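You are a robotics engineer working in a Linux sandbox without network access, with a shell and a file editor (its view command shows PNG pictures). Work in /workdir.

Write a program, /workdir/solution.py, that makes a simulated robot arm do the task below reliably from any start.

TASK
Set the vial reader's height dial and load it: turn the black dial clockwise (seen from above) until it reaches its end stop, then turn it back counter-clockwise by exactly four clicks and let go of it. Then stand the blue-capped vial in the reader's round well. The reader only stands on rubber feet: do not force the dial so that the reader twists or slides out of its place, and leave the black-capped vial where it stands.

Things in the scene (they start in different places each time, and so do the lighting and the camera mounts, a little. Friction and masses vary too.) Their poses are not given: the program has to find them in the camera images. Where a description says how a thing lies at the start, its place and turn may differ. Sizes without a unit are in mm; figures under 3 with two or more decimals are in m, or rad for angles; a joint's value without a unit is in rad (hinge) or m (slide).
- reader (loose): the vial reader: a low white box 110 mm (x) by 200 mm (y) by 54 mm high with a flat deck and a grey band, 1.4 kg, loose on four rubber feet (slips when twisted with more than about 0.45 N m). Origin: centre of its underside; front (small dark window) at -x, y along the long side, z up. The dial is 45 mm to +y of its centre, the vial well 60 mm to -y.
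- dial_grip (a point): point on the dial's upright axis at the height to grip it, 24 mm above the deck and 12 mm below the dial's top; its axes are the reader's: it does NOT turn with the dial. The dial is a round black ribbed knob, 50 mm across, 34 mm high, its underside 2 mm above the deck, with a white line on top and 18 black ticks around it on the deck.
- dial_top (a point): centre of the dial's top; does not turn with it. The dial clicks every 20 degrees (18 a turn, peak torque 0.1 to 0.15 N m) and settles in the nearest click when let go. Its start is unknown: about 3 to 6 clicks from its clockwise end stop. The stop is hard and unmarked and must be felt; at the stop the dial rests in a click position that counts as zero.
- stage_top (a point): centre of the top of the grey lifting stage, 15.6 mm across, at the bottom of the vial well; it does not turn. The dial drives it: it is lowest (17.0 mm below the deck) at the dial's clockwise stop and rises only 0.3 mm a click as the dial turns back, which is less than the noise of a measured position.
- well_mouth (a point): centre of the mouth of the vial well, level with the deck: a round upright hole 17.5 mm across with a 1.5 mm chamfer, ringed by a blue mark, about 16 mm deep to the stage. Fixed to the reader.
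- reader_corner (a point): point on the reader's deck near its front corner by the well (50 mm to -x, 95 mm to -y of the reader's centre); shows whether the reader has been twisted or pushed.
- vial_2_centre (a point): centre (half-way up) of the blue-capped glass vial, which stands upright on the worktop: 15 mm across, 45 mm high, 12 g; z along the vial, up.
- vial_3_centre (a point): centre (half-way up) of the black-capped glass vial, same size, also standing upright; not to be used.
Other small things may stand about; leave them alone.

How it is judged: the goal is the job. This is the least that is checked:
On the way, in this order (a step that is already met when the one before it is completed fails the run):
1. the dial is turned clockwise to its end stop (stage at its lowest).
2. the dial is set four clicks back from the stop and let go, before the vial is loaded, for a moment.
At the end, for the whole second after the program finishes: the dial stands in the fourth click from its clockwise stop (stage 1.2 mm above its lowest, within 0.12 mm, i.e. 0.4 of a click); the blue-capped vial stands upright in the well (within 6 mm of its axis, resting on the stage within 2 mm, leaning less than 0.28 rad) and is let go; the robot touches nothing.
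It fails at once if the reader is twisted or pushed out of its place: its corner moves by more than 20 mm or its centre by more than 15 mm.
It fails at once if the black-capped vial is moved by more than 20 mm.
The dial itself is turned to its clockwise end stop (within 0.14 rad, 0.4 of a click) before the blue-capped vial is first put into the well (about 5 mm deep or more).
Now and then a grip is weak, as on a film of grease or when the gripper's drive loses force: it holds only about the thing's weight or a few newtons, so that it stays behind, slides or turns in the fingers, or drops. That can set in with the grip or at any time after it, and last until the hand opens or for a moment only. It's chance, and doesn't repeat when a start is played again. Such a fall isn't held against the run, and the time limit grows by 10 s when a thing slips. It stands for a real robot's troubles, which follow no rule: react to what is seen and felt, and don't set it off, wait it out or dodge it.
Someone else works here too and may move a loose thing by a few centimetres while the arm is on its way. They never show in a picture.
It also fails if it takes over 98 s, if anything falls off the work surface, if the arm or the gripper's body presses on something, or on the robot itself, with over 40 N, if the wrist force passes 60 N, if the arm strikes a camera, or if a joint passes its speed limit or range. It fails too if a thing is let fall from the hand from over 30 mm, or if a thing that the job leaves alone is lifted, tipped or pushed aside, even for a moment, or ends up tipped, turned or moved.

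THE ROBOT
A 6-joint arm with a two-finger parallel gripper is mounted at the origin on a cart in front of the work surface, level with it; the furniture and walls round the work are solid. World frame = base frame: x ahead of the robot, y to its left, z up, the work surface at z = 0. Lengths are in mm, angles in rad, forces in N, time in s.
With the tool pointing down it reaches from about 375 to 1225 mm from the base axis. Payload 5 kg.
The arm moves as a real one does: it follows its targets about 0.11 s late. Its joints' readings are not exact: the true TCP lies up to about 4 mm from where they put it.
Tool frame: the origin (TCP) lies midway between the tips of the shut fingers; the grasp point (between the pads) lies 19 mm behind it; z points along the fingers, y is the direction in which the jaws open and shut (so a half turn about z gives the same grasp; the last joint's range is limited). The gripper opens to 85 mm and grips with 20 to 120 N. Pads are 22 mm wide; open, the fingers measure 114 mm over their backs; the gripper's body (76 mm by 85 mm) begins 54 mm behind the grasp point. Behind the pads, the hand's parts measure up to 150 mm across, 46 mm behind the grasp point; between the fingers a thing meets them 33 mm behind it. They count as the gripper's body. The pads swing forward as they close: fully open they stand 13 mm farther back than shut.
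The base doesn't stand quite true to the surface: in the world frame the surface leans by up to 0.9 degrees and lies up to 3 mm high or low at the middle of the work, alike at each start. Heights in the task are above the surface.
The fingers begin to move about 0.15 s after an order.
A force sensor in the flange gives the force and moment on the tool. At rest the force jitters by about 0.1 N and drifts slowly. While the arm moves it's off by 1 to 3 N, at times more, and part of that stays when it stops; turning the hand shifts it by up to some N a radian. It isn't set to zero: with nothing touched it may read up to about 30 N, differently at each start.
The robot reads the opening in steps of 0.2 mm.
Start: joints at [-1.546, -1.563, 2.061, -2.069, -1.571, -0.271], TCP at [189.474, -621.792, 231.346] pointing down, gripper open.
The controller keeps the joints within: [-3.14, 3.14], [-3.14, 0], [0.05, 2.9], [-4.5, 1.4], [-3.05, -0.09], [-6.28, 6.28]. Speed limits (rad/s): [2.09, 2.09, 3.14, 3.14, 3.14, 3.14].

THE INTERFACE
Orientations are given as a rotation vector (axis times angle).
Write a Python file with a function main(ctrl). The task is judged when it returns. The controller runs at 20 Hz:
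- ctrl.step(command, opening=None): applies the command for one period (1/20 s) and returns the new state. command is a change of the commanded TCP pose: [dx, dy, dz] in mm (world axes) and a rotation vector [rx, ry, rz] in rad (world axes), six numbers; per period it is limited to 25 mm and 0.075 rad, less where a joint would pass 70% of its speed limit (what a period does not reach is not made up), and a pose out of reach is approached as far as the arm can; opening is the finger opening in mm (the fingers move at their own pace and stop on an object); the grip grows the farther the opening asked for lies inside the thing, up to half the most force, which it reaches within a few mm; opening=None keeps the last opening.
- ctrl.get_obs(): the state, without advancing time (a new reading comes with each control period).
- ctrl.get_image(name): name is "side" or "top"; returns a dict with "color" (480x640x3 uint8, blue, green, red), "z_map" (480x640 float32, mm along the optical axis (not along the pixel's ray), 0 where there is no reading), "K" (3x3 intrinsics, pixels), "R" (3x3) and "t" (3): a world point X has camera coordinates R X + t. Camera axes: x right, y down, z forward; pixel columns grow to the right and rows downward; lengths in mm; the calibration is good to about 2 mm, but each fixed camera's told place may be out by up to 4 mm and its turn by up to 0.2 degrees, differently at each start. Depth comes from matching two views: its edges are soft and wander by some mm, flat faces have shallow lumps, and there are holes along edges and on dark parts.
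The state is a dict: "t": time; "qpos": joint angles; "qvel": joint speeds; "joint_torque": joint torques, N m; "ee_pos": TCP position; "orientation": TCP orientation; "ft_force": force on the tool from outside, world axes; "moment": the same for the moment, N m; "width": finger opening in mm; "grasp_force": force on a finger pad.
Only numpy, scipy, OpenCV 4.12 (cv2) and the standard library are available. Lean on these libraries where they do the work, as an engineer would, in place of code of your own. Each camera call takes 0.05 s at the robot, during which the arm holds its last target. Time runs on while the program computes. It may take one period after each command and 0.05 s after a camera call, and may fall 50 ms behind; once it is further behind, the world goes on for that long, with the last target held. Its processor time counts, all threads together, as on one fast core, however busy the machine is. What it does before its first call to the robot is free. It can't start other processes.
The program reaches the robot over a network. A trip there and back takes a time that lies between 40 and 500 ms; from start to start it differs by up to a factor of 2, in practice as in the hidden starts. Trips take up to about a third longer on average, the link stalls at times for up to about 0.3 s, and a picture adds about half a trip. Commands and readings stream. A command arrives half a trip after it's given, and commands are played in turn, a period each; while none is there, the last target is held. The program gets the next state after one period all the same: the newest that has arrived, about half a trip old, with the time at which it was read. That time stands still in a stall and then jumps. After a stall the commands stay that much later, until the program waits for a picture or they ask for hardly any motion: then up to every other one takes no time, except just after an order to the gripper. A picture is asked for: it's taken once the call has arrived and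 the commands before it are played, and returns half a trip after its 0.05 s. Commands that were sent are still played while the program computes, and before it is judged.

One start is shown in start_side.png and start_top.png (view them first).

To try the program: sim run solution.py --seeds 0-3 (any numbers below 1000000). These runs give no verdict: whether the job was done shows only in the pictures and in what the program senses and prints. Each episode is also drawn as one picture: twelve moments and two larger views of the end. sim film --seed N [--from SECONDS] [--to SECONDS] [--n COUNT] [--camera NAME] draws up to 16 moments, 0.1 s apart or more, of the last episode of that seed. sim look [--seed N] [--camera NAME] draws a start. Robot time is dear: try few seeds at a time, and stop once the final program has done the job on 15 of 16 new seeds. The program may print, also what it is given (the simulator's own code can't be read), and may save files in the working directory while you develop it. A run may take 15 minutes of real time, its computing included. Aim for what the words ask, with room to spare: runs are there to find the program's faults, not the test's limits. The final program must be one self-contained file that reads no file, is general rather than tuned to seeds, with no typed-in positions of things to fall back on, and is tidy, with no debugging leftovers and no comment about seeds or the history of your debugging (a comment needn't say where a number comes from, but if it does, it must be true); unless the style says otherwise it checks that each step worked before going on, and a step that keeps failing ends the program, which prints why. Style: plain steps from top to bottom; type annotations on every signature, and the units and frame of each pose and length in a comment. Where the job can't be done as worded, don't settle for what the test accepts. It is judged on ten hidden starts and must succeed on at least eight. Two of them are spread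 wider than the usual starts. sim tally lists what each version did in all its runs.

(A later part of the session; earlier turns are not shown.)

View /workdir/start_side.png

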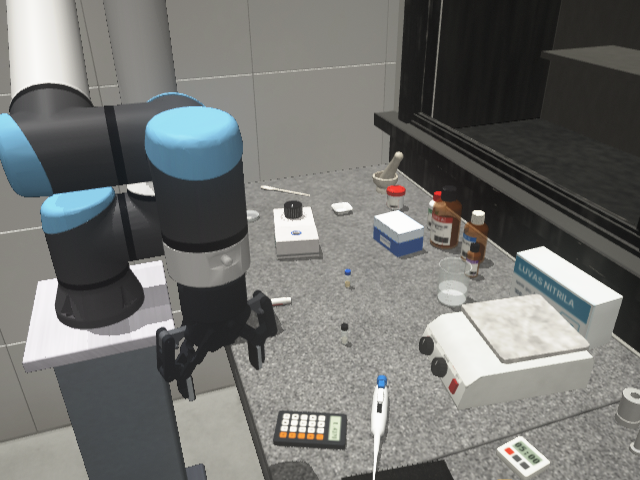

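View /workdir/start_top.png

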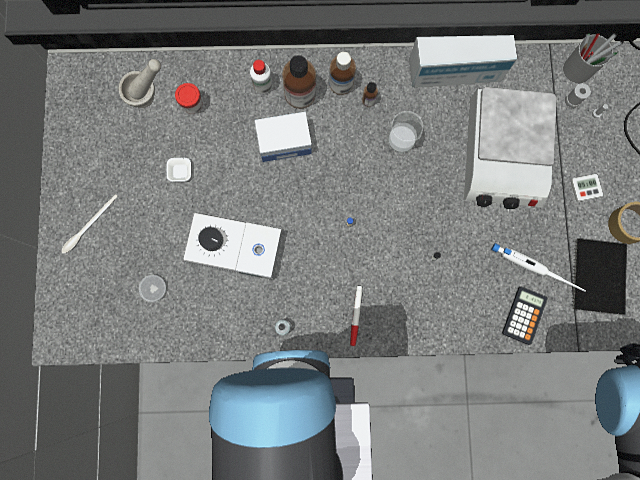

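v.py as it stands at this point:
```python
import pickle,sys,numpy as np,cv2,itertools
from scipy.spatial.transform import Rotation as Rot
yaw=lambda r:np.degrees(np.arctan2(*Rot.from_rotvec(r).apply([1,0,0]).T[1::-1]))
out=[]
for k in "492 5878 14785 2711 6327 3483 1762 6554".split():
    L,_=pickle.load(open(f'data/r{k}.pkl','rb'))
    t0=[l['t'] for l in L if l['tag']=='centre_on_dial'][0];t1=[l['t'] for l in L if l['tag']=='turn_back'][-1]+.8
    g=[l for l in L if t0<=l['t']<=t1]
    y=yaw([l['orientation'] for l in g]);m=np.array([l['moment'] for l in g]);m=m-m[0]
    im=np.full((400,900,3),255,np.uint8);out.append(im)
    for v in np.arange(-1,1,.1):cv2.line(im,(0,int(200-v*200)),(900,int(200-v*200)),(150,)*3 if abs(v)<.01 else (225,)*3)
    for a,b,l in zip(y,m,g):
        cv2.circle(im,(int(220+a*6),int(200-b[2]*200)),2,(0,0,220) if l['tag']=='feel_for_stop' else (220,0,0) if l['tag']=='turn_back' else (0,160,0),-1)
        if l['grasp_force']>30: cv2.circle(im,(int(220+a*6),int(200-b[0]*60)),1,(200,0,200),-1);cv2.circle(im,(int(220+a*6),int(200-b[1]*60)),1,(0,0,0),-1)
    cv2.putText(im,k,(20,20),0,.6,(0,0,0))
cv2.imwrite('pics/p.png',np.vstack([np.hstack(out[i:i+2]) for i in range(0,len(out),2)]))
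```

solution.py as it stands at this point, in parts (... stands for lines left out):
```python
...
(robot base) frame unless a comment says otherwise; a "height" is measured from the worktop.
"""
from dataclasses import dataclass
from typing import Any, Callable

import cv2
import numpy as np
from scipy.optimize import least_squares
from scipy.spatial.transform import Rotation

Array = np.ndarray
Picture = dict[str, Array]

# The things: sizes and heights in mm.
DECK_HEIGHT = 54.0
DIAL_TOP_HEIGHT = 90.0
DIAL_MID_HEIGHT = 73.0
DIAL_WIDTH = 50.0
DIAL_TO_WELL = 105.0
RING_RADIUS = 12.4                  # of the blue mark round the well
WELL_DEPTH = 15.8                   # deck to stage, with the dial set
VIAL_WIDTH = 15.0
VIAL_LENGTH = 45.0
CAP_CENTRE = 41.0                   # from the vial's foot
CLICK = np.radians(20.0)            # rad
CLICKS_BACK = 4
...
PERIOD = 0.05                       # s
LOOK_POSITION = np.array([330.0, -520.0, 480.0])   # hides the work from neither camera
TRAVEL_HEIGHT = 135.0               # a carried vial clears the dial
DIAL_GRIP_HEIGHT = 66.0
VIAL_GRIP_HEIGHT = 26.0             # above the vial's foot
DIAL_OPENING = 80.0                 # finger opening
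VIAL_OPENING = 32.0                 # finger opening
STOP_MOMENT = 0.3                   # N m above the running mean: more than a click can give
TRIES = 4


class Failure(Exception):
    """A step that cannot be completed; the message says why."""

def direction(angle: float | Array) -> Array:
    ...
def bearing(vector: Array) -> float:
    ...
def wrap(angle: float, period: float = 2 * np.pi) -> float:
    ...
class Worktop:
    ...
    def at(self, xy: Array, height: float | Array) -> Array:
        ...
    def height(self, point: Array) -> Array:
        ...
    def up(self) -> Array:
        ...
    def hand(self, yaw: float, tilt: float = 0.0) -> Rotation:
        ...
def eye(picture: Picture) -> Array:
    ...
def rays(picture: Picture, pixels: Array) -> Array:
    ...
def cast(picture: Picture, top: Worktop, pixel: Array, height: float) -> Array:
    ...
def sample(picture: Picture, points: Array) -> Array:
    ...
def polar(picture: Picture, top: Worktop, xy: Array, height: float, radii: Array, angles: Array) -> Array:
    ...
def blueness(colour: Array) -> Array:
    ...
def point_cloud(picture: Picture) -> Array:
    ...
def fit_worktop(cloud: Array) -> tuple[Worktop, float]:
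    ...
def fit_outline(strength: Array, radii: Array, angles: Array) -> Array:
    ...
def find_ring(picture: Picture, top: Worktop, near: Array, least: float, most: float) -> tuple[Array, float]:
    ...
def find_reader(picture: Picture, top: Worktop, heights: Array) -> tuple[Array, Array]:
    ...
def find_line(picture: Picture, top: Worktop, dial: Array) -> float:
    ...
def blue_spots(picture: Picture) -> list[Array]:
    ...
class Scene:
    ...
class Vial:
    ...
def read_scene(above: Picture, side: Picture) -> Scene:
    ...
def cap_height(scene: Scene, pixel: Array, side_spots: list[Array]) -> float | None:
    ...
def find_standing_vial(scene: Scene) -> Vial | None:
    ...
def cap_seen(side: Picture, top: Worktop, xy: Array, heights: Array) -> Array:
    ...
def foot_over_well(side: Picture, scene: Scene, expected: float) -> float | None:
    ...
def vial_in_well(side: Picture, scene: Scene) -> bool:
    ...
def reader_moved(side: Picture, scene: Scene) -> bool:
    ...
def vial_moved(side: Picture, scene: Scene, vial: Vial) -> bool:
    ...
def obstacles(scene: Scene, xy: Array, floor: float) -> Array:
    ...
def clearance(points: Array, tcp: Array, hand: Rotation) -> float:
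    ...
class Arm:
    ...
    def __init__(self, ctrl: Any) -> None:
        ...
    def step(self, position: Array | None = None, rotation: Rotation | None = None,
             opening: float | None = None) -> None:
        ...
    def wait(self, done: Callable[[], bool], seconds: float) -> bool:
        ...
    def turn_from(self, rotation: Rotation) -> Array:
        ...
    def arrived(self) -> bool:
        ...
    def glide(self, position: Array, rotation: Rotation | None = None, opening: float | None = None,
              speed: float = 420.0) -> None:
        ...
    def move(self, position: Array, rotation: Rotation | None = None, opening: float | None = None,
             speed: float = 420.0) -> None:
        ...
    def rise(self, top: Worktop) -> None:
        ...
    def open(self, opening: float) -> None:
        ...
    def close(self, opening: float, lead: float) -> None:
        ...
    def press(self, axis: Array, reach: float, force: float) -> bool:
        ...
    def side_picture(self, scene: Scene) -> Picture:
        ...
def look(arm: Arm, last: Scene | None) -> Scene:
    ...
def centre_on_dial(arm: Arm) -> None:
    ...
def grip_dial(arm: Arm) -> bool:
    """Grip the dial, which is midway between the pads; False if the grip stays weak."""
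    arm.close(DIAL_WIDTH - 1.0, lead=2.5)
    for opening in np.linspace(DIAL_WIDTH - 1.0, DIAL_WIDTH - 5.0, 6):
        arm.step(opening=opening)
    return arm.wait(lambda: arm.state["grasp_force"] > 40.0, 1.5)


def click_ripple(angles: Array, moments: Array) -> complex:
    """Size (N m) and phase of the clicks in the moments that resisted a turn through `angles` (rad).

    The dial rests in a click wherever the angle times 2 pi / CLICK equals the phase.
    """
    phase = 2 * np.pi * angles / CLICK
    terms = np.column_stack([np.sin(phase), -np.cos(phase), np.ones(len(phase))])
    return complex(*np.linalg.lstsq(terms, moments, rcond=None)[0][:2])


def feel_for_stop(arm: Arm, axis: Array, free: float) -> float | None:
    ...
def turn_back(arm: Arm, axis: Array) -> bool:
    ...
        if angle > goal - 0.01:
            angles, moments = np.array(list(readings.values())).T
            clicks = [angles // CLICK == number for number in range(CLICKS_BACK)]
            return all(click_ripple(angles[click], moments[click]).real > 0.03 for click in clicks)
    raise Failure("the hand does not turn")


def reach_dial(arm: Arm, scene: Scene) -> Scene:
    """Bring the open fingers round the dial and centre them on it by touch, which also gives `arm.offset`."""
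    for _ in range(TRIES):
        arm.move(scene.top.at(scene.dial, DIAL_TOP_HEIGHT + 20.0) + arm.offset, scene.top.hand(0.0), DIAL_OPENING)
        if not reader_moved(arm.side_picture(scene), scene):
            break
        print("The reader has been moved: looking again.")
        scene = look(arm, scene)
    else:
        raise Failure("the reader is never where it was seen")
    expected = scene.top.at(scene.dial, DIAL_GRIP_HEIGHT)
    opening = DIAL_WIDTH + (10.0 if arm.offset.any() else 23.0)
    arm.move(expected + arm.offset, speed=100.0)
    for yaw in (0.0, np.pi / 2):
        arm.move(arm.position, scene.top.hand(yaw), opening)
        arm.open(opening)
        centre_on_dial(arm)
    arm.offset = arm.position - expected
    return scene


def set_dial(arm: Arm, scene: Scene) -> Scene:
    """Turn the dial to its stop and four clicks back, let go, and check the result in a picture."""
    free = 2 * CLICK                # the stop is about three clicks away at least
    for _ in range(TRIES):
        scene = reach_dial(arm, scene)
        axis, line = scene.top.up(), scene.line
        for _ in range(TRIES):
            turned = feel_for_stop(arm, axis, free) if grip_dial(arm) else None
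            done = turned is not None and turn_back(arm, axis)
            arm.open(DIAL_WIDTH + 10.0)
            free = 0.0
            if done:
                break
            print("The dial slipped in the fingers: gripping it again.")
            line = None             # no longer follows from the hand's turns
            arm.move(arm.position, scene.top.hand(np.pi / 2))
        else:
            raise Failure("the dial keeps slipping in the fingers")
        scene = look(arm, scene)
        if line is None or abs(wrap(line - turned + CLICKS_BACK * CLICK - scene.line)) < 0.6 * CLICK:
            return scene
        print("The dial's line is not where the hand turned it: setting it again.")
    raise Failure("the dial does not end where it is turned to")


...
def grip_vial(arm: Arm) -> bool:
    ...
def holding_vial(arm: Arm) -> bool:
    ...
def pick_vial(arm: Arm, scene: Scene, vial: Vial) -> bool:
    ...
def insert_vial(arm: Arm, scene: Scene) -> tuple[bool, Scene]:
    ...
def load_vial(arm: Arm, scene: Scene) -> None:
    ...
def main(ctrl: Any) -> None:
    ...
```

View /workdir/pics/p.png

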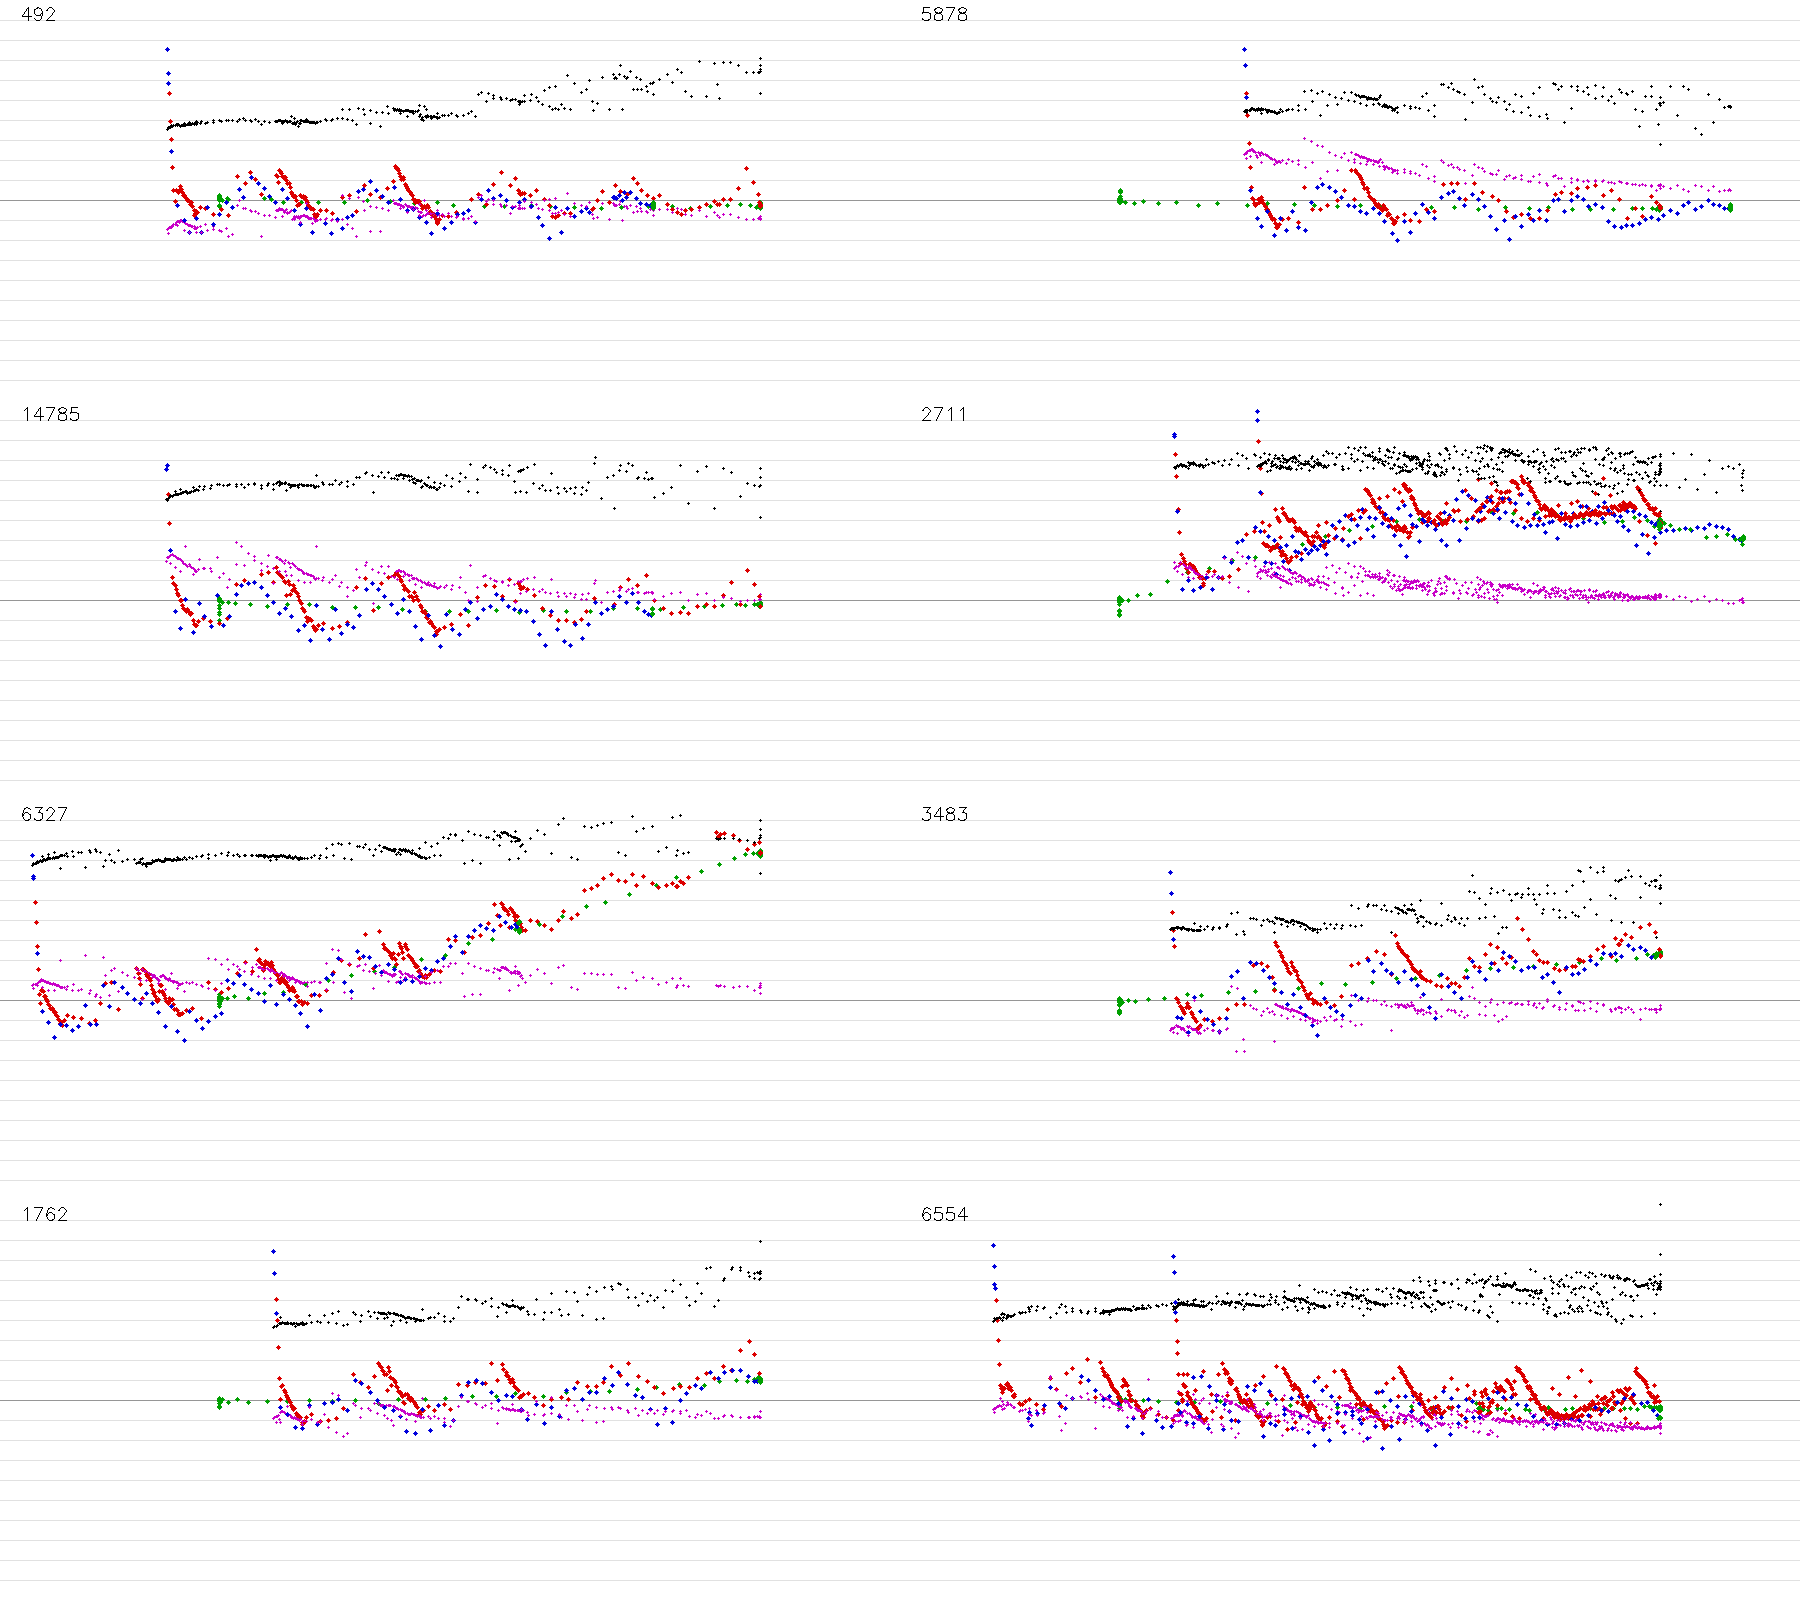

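```bash
cd /workdir; python3 - <<'E'
s=open('solution.py').read()
def rep(a,b):
    global s
    assert s.count(a)==1,a
    s=s.replace(a,b)
def between(a,b,new):
    global s
    s=s[:s.index(a)]+new+s[s.index(b):]
rep("from scipy.optimize","from scipy.interpolate import make_interp_spline\nfrom scipy.optimize")
rep("STOP_MOMENT = 0.3  ","STOP_MOMENT = 0.27 ")
rep("TRIES = 4","""GRIP_YAW = np.radians(90.0)         # rad, of the hand as it grips the dial
LEAST_YAW = np.radians(-50.0)       # rad, seven clicks clockwise of that
MOST_YAW = np.radians(172.0)        # rad, four clicks counter-clockwise of it
TRIES = 4""")
between("def click_ripple(","def reach_dial(",'''class Wrist:
    """Turns the hand about the dial's axis and feels the load on it.

    The force sensor's zero wanders with the hand's yaw, so it is recorded first, with the fingers open.
    """

    def __init__(self, arm: Arm, top: Worktop) -> None:
        self.arm, self.top = arm, top
        arm.move(arm.position, top.hand(LEAST_YAW))
        zeros = {}                  # yaw (rad): force x, force y (N, world), moment about the axis (N m)
        for yaw in np.arange(LEAST_YAW, MOST_YAW + 0.5, 0.07):
            arm.step(rotation=top.hand(min(yaw, MOST_YAW)))
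            zeros[round(self.yaw(), 2)] = self.reading()
        self.zero = make_interp_spline(sorted(zeros), [zeros[yaw] for yaw in sorted(zeros)], k=1)
        self.range = min(zeros), max(zeros)

    def yaw(self) -> float:
        """The hand's measured yaw (rad, world)."""
        return float(GRIP_YAW + self.arm.turn_from(self.top.hand(GRIP_YAW)) @ self.top.up())

    def reading(self) -> Array:
        """Force x and y (N, world) and the moment about the dial's axis (N m), as the sensor gives them."""
        return np.append(self.arm.state["ft_force"][:2], self.arm.state["moment"] @ self.top.up())

    def load(self) -> Array:
        """The reading less its zero."""
        return self.reading() - self.zero(np.clip(self.yaw(), *self.range))

    def turn_to(self, yaw: float) -> None:
        """Command a yaw (rad) for one period, and give way sideways so that the reader is not pushed."""
        sideways = np.append(self.load()[:2], 0.0)
        self.arm.step(self.arm.position + 0.003 * sideways, self.top.hand(yaw))   # mm per N


def click_ripple(angles: Array, moments: Array) -> complex:
    """Size (N m) and phase of the clicks in the moments that resisted a turn through `angles` (rad).

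    The dial rests in a click wherever the angle times 2 pi / CLICK equals the phase.
    """
    phase = 2 * np.pi * angles / CLICK
    terms = np.column_stack([np.sin(phase), -np.cos(phase), np.ones(len(phase))])
    return complex(*np.linalg.lstsq(terms, moments, rcond=None)[0][:2])


def feel_for_stop(wrist: Wrist, free: float) -> float | None:
    """Turn the gripped dial clockwise to its stop, which is at least `free` rad away.

    Returns the angle turned (rad), or None if the dial slips in the fingers. The stop can only be at a
    click, so near a click the target leads the measured angle by too little to twist the reader.
    """
    creep, stride, margin, spacing = np.radians([1.0, 7.0, 3.0, 0.5])
    angles, moments = np.zeros(1), np.array([wrist.load()[2]])   # evenly spaced along the turn
    sent = 0.0
    for _ in range(round(45.0 / PERIOD)):
        angle, moment = GRIP_YAW - wrist.yaw(), wrist.load()[2]
        if moment - np.median(moments[angles > angle - CLICK]) > STOP_MOMENT:
            wrist.turn_to(GRIP_YAW - angle + creep / 2)
            return angle
        passed = np.arange(angles[-1] + spacing, angle, spacing)
        moments = np.append(moments, np.interp(passed, [angles[-1], angle], [moments[-1], moment]))
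        angles = np.append(angles, passed)
        safe = free
        if angle > 1.25 * CLICK:
            recent = angles > angle - 1.5 * CLICK
            ripple = click_ripple(angles[recent], moments[recent])
            if abs(ripple) < 0.025 or GRIP_YAW - angle < LEAST_YAW:
                return None
            past_click = wrap(angle - np.angle(ripple) * CLICK / (2 * np.pi), CLICK)
            if abs(past_click) > margin:
                safe = max(safe, angle + (-past_click) % CLICK - margin)
        sent = max(sent, min(sent + 0.025, angle + np.clip(safe - angle, creep, stride)))
        wrist.turn_to(GRIP_YAW - sent)
    raise Failure("the hand does not turn")


def turn_back(wrist: Wrist, stop: float) -> bool:
    """Turn the gripped dial back from its stop, at the yaw `stop` (rad); True if each click is felt in its place."""
    goal = CLICKS_BACK * CLICK
    felt = {}                       # angle (rad): resisting moment (N m); a stalled link repeats a reading
    sent = angle = 0.0
    for _ in range(round(25.0 / PERIOD)):
        sent = max(sent, min(sent + 0.018, angle + np.radians(6.0), goal))
        wrist.turn_to(stop + sent)
        angle = wrist.yaw() - stop
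        if angle > np.radians(1.5):
            felt[round(angle, 2)] = -wrist.load()[2]
        if angle > goal - 0.01:
            angles, moments = np.array(list(felt.items())).T
            clicks = [angles // CLICK == number for number in range(CLICKS_BACK)]
            return all(click_ripple(angles[click], moments[click]).real > 0.025 for click in clicks)
    raise Failure("the hand does not turn")


''')
rep("scene.top.hand(0.0), DIAL_OPENING)","scene.top.hand(yaws[0]), DIAL_OPENING)")
rep('''which also gives `arm.offset`."""
''','''which also gives `arm.offset`."""
    yaws = LEAST_YAW + np.pi / 2, LEAST_YAW
''')
rep("for yaw in (0.0, np.pi / 2):","for yaw in yaws:")
rep('''        axis, line = scene.top.up(), scene.line
        for _ in range(TRIES):
            turned = feel_for_stop(arm, axis, free) if grip_dial(arm) else None
            done = turned is not None and turn_back(arm, axis)
            arm.open(DIAL_WIDTH + 10.0)
''','''        wrist, line, centre = Wrist(arm, scene.top), scene.line, arm.position
        for _ in range(TRIES):
            arm.move(centre, scene.top.hand(GRIP_YAW))
            turned = feel_for_stop(wrist, free) if grip_dial(arm) else None
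            done = turned is not None and turn_back(wrist, GRIP_YAW - turned)
            arm.open(DIAL_WIDTH + 8.0)
''')
rep('''            arm.move(arm.position, scene.top.hand(np.pi / 2))
''','')
open('solution.py','w').write(s)
E
cat solution.py wrap.txt > t.py; sim run t.py --seeds 5,8-10
```

```text
seed 5: ran (55.01 s, 0.23 s of it while the program computed)
  peaks (forces smoothed over 0.04 s; joint_speed as a share of its limit): {'wrist_N': 16.25, 'joint_speed': 0.45}
  printed:
    1.3 look: dial [501.  111.3] well [502.8   6.6] yaw -89.0 line -24.3
    15.0 reach_dial: [ 2.9 -1.7  0. ]
    26.1 feel_for_stop: 66.3
    30.2 turn_back: (True, [(0.09+0j), (0.08-0.01j), (0.05-0.01j), (0.05-0j)])
    33.5 look: dial [500.6 111.4] well [502.8   6.6] yaw -88.8 line -9.5
    33.5 find_standing_vial: Vial(xy=array([ 592.62882953, -317.29535756]), floor=0.0, heading=None)
    45.0 pick_vial: True
    46.7 foot_over_well: 107.6
    52.1 foot_over_well: 37.0
    52.1 insert_vial: (True, 'depth', 16.2)
    53.5 foot_over_well: 36.8
    Done: the dial is set and the vial stands in the well.
    log 2711
seed 8: ran (64.58 s, 0.19 s of it while the program computed)
  peaks (forces smoothed over 0.04 s; joint_speed as a share of its limit): {'wrist_N': 16.54, 'joint_speed': 0.44}; upsets: ['vial_2 was moved 16 mm at 41.1 s']
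  printed:
    1.3 look: dial [497.  144.9] well [526.7  44.4] yaw -73.5 line 22.8
    16.0 reach_dial: [ 2.7 -0.9  0. ]
    31.9 feel_for_stop: 113.4
    36.0 turn_back: (True, [(0.08-0j), (0.11-0j), (0.1-0.02j), (0.11-0.01j)])
    39.3 look: dial [496.7 145. ] well [526.7  44.4] yaw -73.4 line -10.2
    39.3 find_standing_vial: Vial(xy=array([ 451.39631153, -328.50726374]), floor=0.0, heading=None)
    The vial has been moved: looking again.
    41.9 pick_vial: False
    44.2 look: dial [496.8 145. ] well [526.7  44.4] yaw -73.4 line -10.5
    44.2 find_standing_vial: Vial(xy=array([ 460.44764428, -315.55495245]), floor=0.0, heading=None)
    54.0 pick_vial: True
    55.8 foot_over_well: 106.0
    61.6 foot_over_well: 35.5
    61.6 insert_vial: (True, 'depth', 16.0)
    63.1 foot_over_well: 35.9
    Done: the dial is set and the vial stands in the well.
    log 317
seed 9: ran (64.41 s, 0.34 s of it while the program computed)
  peaks (forces smoothed over 0.04 s; joint_speed as a share of its limit): {'wrist_N': 17.17, 'joint_speed': 0.44}; upsets: ['vial_2 was moved 22 mm at 40.4 s']
  printed:
    1.3 look: dial [523.4  -9.1] well [ 495.3 -110. ] yaw -105.6 line 12.7
    14.3 reach_dial: [-4.  -3.6 -0. ]
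    31.0 feel_for_stop: 104.5
    35.1 turn_back: (True, [(0.09-0.02j), (0.1-0.04j), (0.11+0.01j), (0.11-0.01j)])
    38.3 look: dial [523.2  -9. ] well [ 495.2 -110. ] yaw -105.5 line -10.5
    38.3 find_standing_vial: Vial(xy=array([ 630.12927052, -212.56610818]), floor=0.0, heading=None)
    The vial has been moved: looking again.
    41.3 pick_vial: False
    43.9 look: dial [523.  -9.] well [ 495.2 -110. ] yaw -105.4 line -10.1
    43.9 find_standing_vial: Vial(xy=array([ 611.25840718, -223.13546455]), floor=0.0, heading=None)
    54.4 pick_vial: True
    55.5 foot_over_well: 107.5
    61.4 foot_over_well: 36.8
    61.4 insert_vial: (True, 'depth', 16.1)
    62.9 foot_over_well: 37.0
    Done: the dial is set and the vial stands in the well.
    log 6398
seed 10: ran (63.24 s, 0.42 s of it while the program computed)
  peaks (forces smoothed over 0.04 s; joint_speed as a share of its limit): {'wrist_N': 23.9, 'joint_speed': 0.46}
  printed:
    1.4 look: dial [566.9 127.3] well [519.2  33.5] yaw -117.0 line 2.6
    18.1 reach_dial: [ 1.8 -3.8 -0. ]
    33.3 feel_for_stop: 93.3
    37.6 turn_back: (True, [(0.05-0.01j), (0.1+0j), (0.08+0.01j), (0.07-0.01j)])
    41.0 look: dial [566.6 127.3] well [519.2  33.5] yaw -116.8 line -9.6
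    41.0 find_standing_vial: Vial(xy=array([435.40477442, -88.10990711]), floor=0.0, heading=None)
    52.1 pick_vial: True
    53.6 foot_over_well: 105.8
    60.2 foot_over_well: 35.3
    60.2 insert_vial: (True, 'depth', 16.2)
    61.7 foot_over_well: 37.5
    Done: the dial is set and the vial stands in the well.
    log 4273
seed 5 drawn, picture: /workdir/pics/film_29_5.png
seed 8 drawn, picture: /workdir/pics/film_29_8.png
seed 9 drawn, picture: /workdir/pics/film_29_9.png
seed 10 drawn, picture: /workdir/pics/film_29_10.png
4 run
```

```bash
cd /workdir; sed -i 's/"492 5878.*"\.split/"2711 317 6398 4273".split/' v.py; python3 v.py; cp pics/p.png pics/a.png; python3 pl.py data/r4273.pkl
```

View /workdir/pics/a.png

View /workdir/pics/p.png

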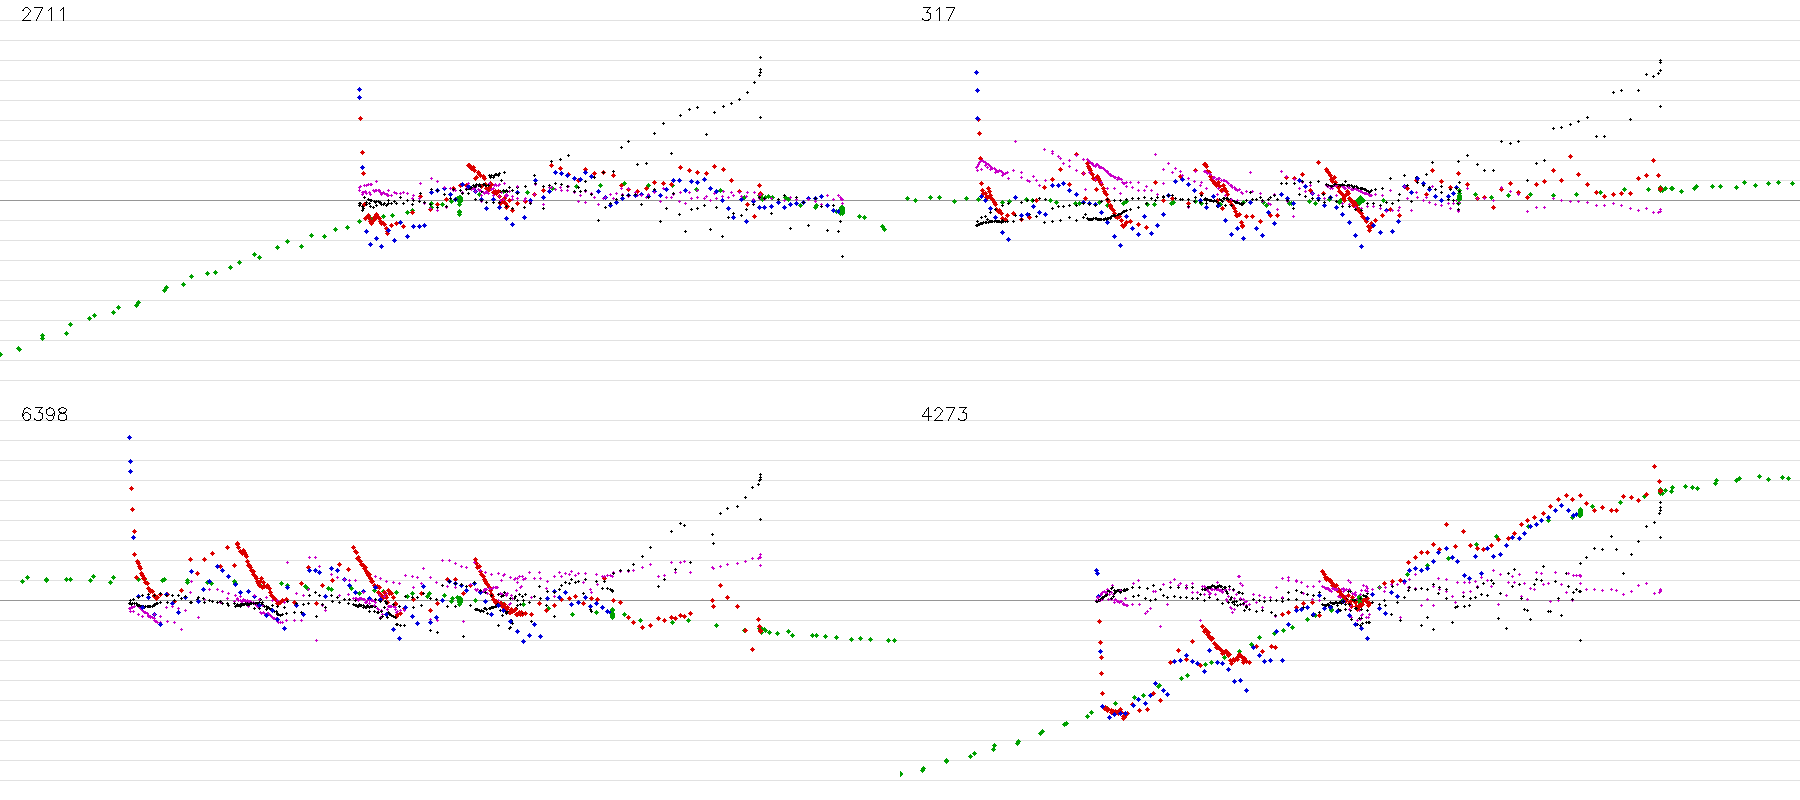

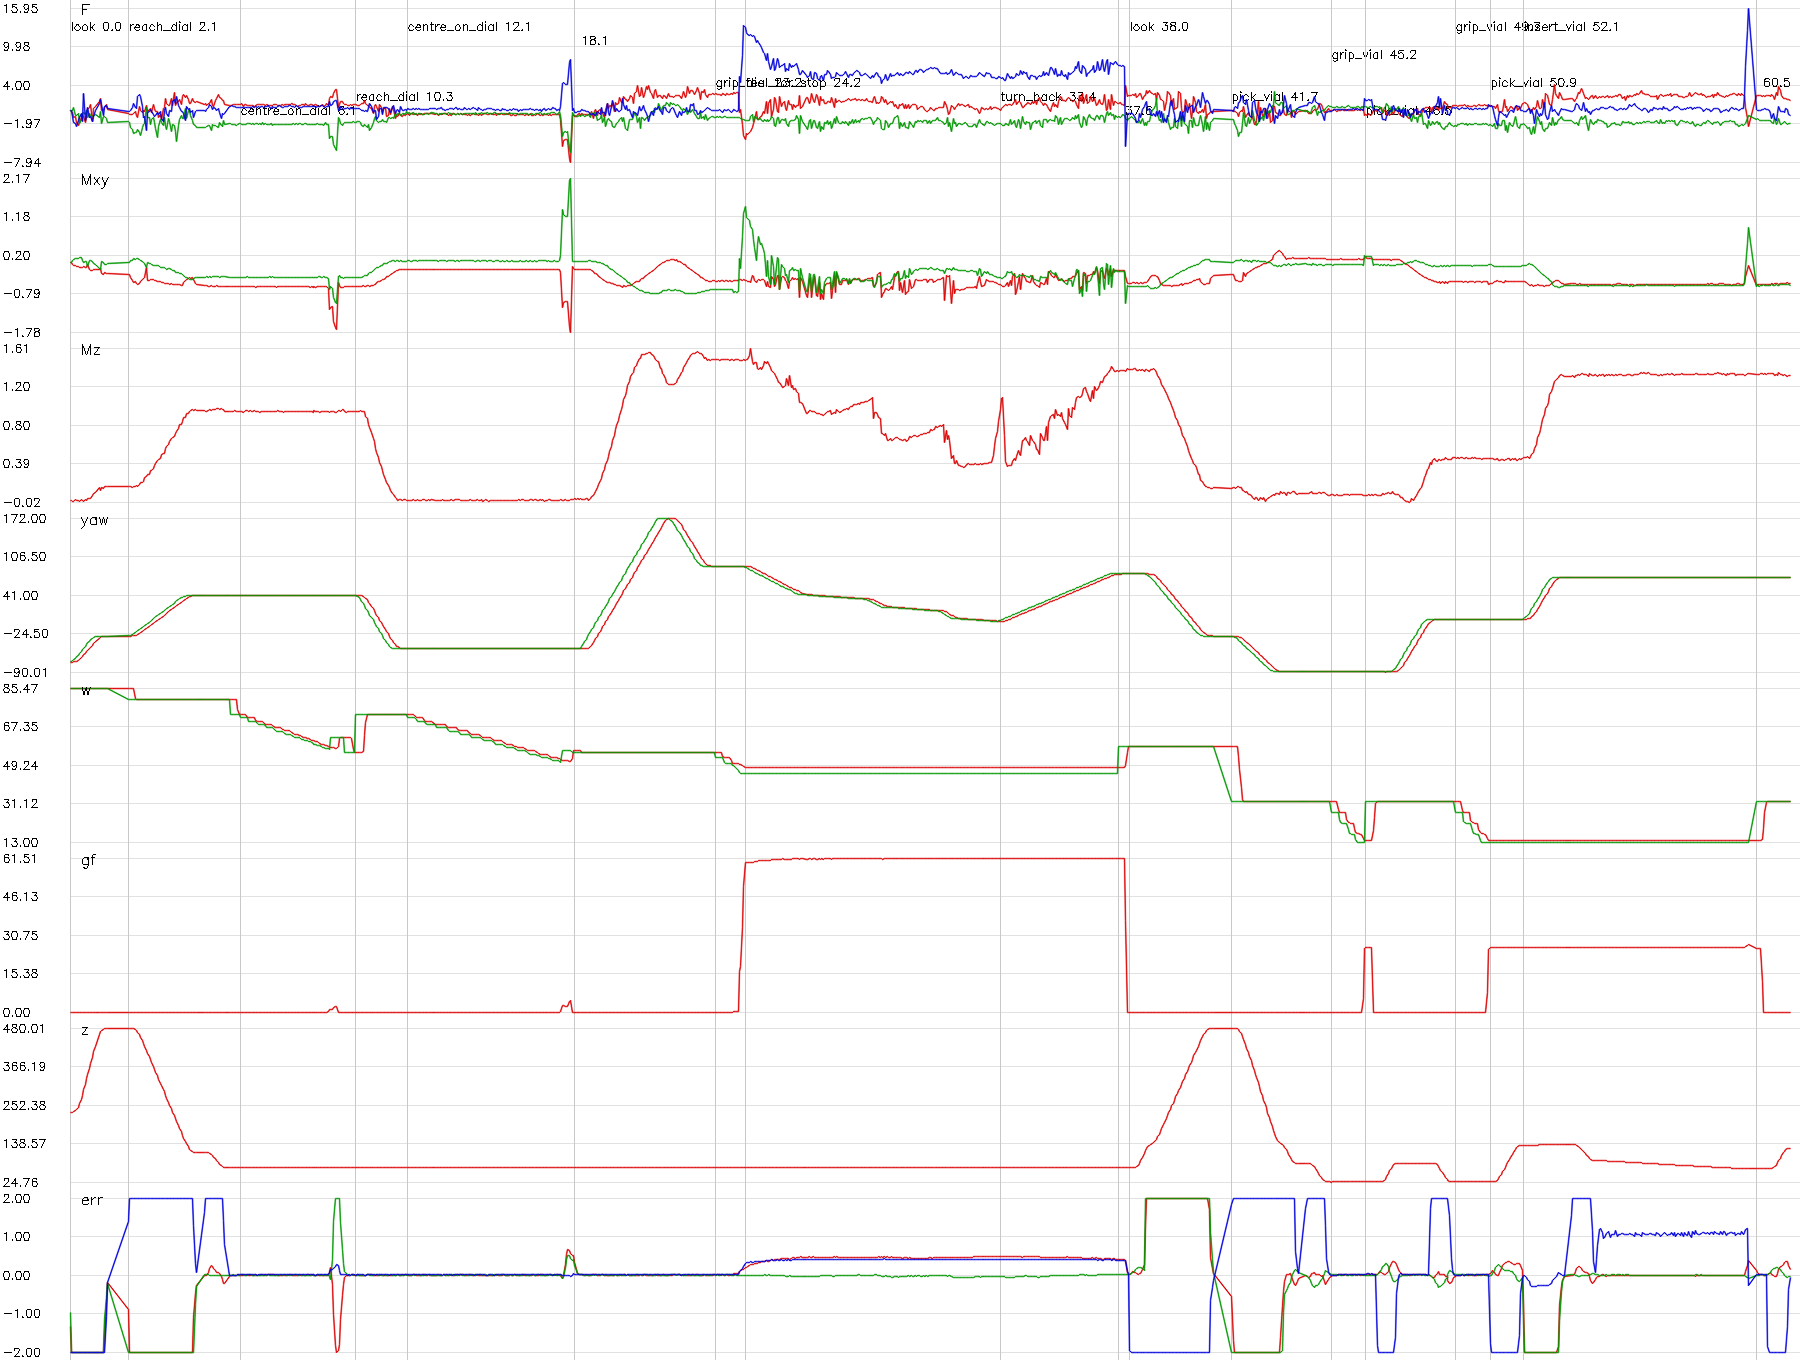

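```bash
cd /workdir; cat > lay.txt <<'E'

def _lay(arm,scene,rng,deck):
    v=find_standing_vial(scene)
    while not pick_vial(arm,scene,v):
        scene=look(arm,scene); v=find_standing_vial(scene)
    top=scene.top; yaw=rng.uniform(-1.5,1.5); tilt=rng.choice([-.7,.7])
    e=(scene.well-scene.dial)/105
    if deck: xy=scene.well+28*np.array([-e[1],e[0]])*rng.choice([-1,1])-10*e; yaw=bearing(e)+np.pi/2*0+rng.uniform(-.3,.3); yaw=wrap(yaw,np.pi)
    else: xy=(scene.well+45*e+v.xy)/2
    arm.move(top.at(xy,135.)+arm.offset,top.hand(yaw))
    arm.move(arm.position,top.hand(yaw,tilt))
    arm.move(top.at(xy,31.+54*deck)+arm.offset,speed=150.)
    arm.open(40.); arm.wait(lambda:False,.5)
    arm.rise(top); arm.move(arm.position,top.hand(yaw))
    return scene
E
cat > h1.txt <<'E'
def _main(ctrl):
    arm=Arm(ctrl); rng=np.random.default_rng(int(abs(arm.state['ft_force'][0])*1e3)); scene=look(arm,None)
    scene=_lay(arm,scene,rng,scene.dial[0]<525)
    look(arm,scene); arm.wait(lambda:False,1.);look(arm,scene)
E
cat solution.py wrap.txt lay.txt h1.txt > t.py; sim run t.py --seeds 0,2,5,8
```

```text
seed 0: ran (24.22 s, 0.18 s of it while the program computed)
  peaks (forces smoothed over 0.04 s; joint_speed as a share of its limit): {'wrist_N': 1.92, 'joint_speed': 0.63}
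  printed:
    1.4 look: dial [526.2 211.7] well [548.9 110. ] yaw -77.4 line 22.0
    1.4 find_standing_vial: Vial(xy=array([ 594.98766124, -170.58848573]), floor=0.0, heading=None)
    12.2 pick_vial: True
    20.6 look: dial [526.1 211.8] well [548.8 110. ] yaw -77.4 line 22.0
    22.1 look: dial [526.2 211.8] well [548.8 110. ] yaw -77.5 line 21.8
    log 6554
seed 2: ran (29.87 s, 0.9 s of it while the program computed)
  peaks (forces smoothed over 0.04 s; joint_speed as a share of its limit): {'wrist_N': 4.39, 'joint_speed': 0.53}; upsets: ['vial_2 was moved 19 mm at 3.9 s']
  printed:
    1.3 look: dial [626.  141.6] well [627.1  36.6] yaw -89.4 line 7.2
    1.3 find_standing_vial: Vial(xy=array([ 625.32079905, -260.19826941]), floor=0.0, heading=None)
    The vial has been moved: looking again.
    4.7 pick_vial: False
    7.3 look: dial [625.9 141.6] well [627.1  36.6] yaw -89.4 line 7.4
    7.3 find_standing_vial: Vial(xy=array([ 641.99886863, -269.24095722]), floor=0.0, heading=None)
    17.9 pick_vial: True
    26.5 look: dial [626.  141.6] well [627.   36.6] yaw -89.4 line 7.8
    28.1 look: dial [626.  141.7] well [627.1  36.6] yaw -89.4 line 7.7
    log 492
seed 5: ran (22.88 s, 0.09 s of it while the program computed)
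  peaks (forces smoothed over 0.04 s; joint_speed as a share of its limit): {'wrist_N': 2.52, 'joint_speed': 0.59}
  printed:
    1.3 look: dial [501.  111.3] well [502.8   6.6] yaw -89.0 line -24.3
    1.3 find_standing_vial: Vial(xy=array([ 592.62935486, -317.29651632]), floor=0.0, heading=None)
    11.4 pick_vial: True
    19.7 look: dial [501.  111.4] well [502.8   6.6] yaw -89.0 line -25.1
    21.2 look: dial [501.  111.4] well [502.8   6.6] yaw -89.0 line -25.0
    log 2711
seed 8: ran (28.71 s, 0.53 s of it while the program computed)
  peaks (forces smoothed over 0.04 s; joint_speed as a share of its limit): {'wrist_N': 4.3, 'joint_speed': 0.67}; upsets: ['vial_2 was moved 16 mm at 3.4 s']
  printed:
    1.3 look: dial [497.  144.9] well [526.7  44.4] yaw -73.5 line 22.8
    1.3 find_standing_vial: Vial(xy=array([ 451.27633395, -328.5516066 ]), floor=0.0, heading=None)
    The vial has been moved: looking again.
    4.2 pick_vial: False
    6.5 look: dial [497. 145.] well [526.7  44.4] yaw -73.5 line 22.8
    6.5 find_standing_vial: Vial(xy=array([ 460.47246095, -315.56154093]), floor=0.0, heading=None)
    17.1 pick_vial: True
    25.4 look: dial [497.1 144.9] well [526.7  44.4] yaw -73.6 line 23.0
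    27.0 look: dial [497.1 144.9] well [526.7  44.4] yaw -73.6 line 23.1
    log 317
seed 0 drawn, picture: /workdir/pics/film_33_0.png
seed 2 drawn, picture: /workdir/pics/film_33_2.png
seed 5 drawn, picture: /workdir/pics/film_33_5.png
seed 8 drawn, picture: /workdir/pics/film_33_8.png
4 run
```

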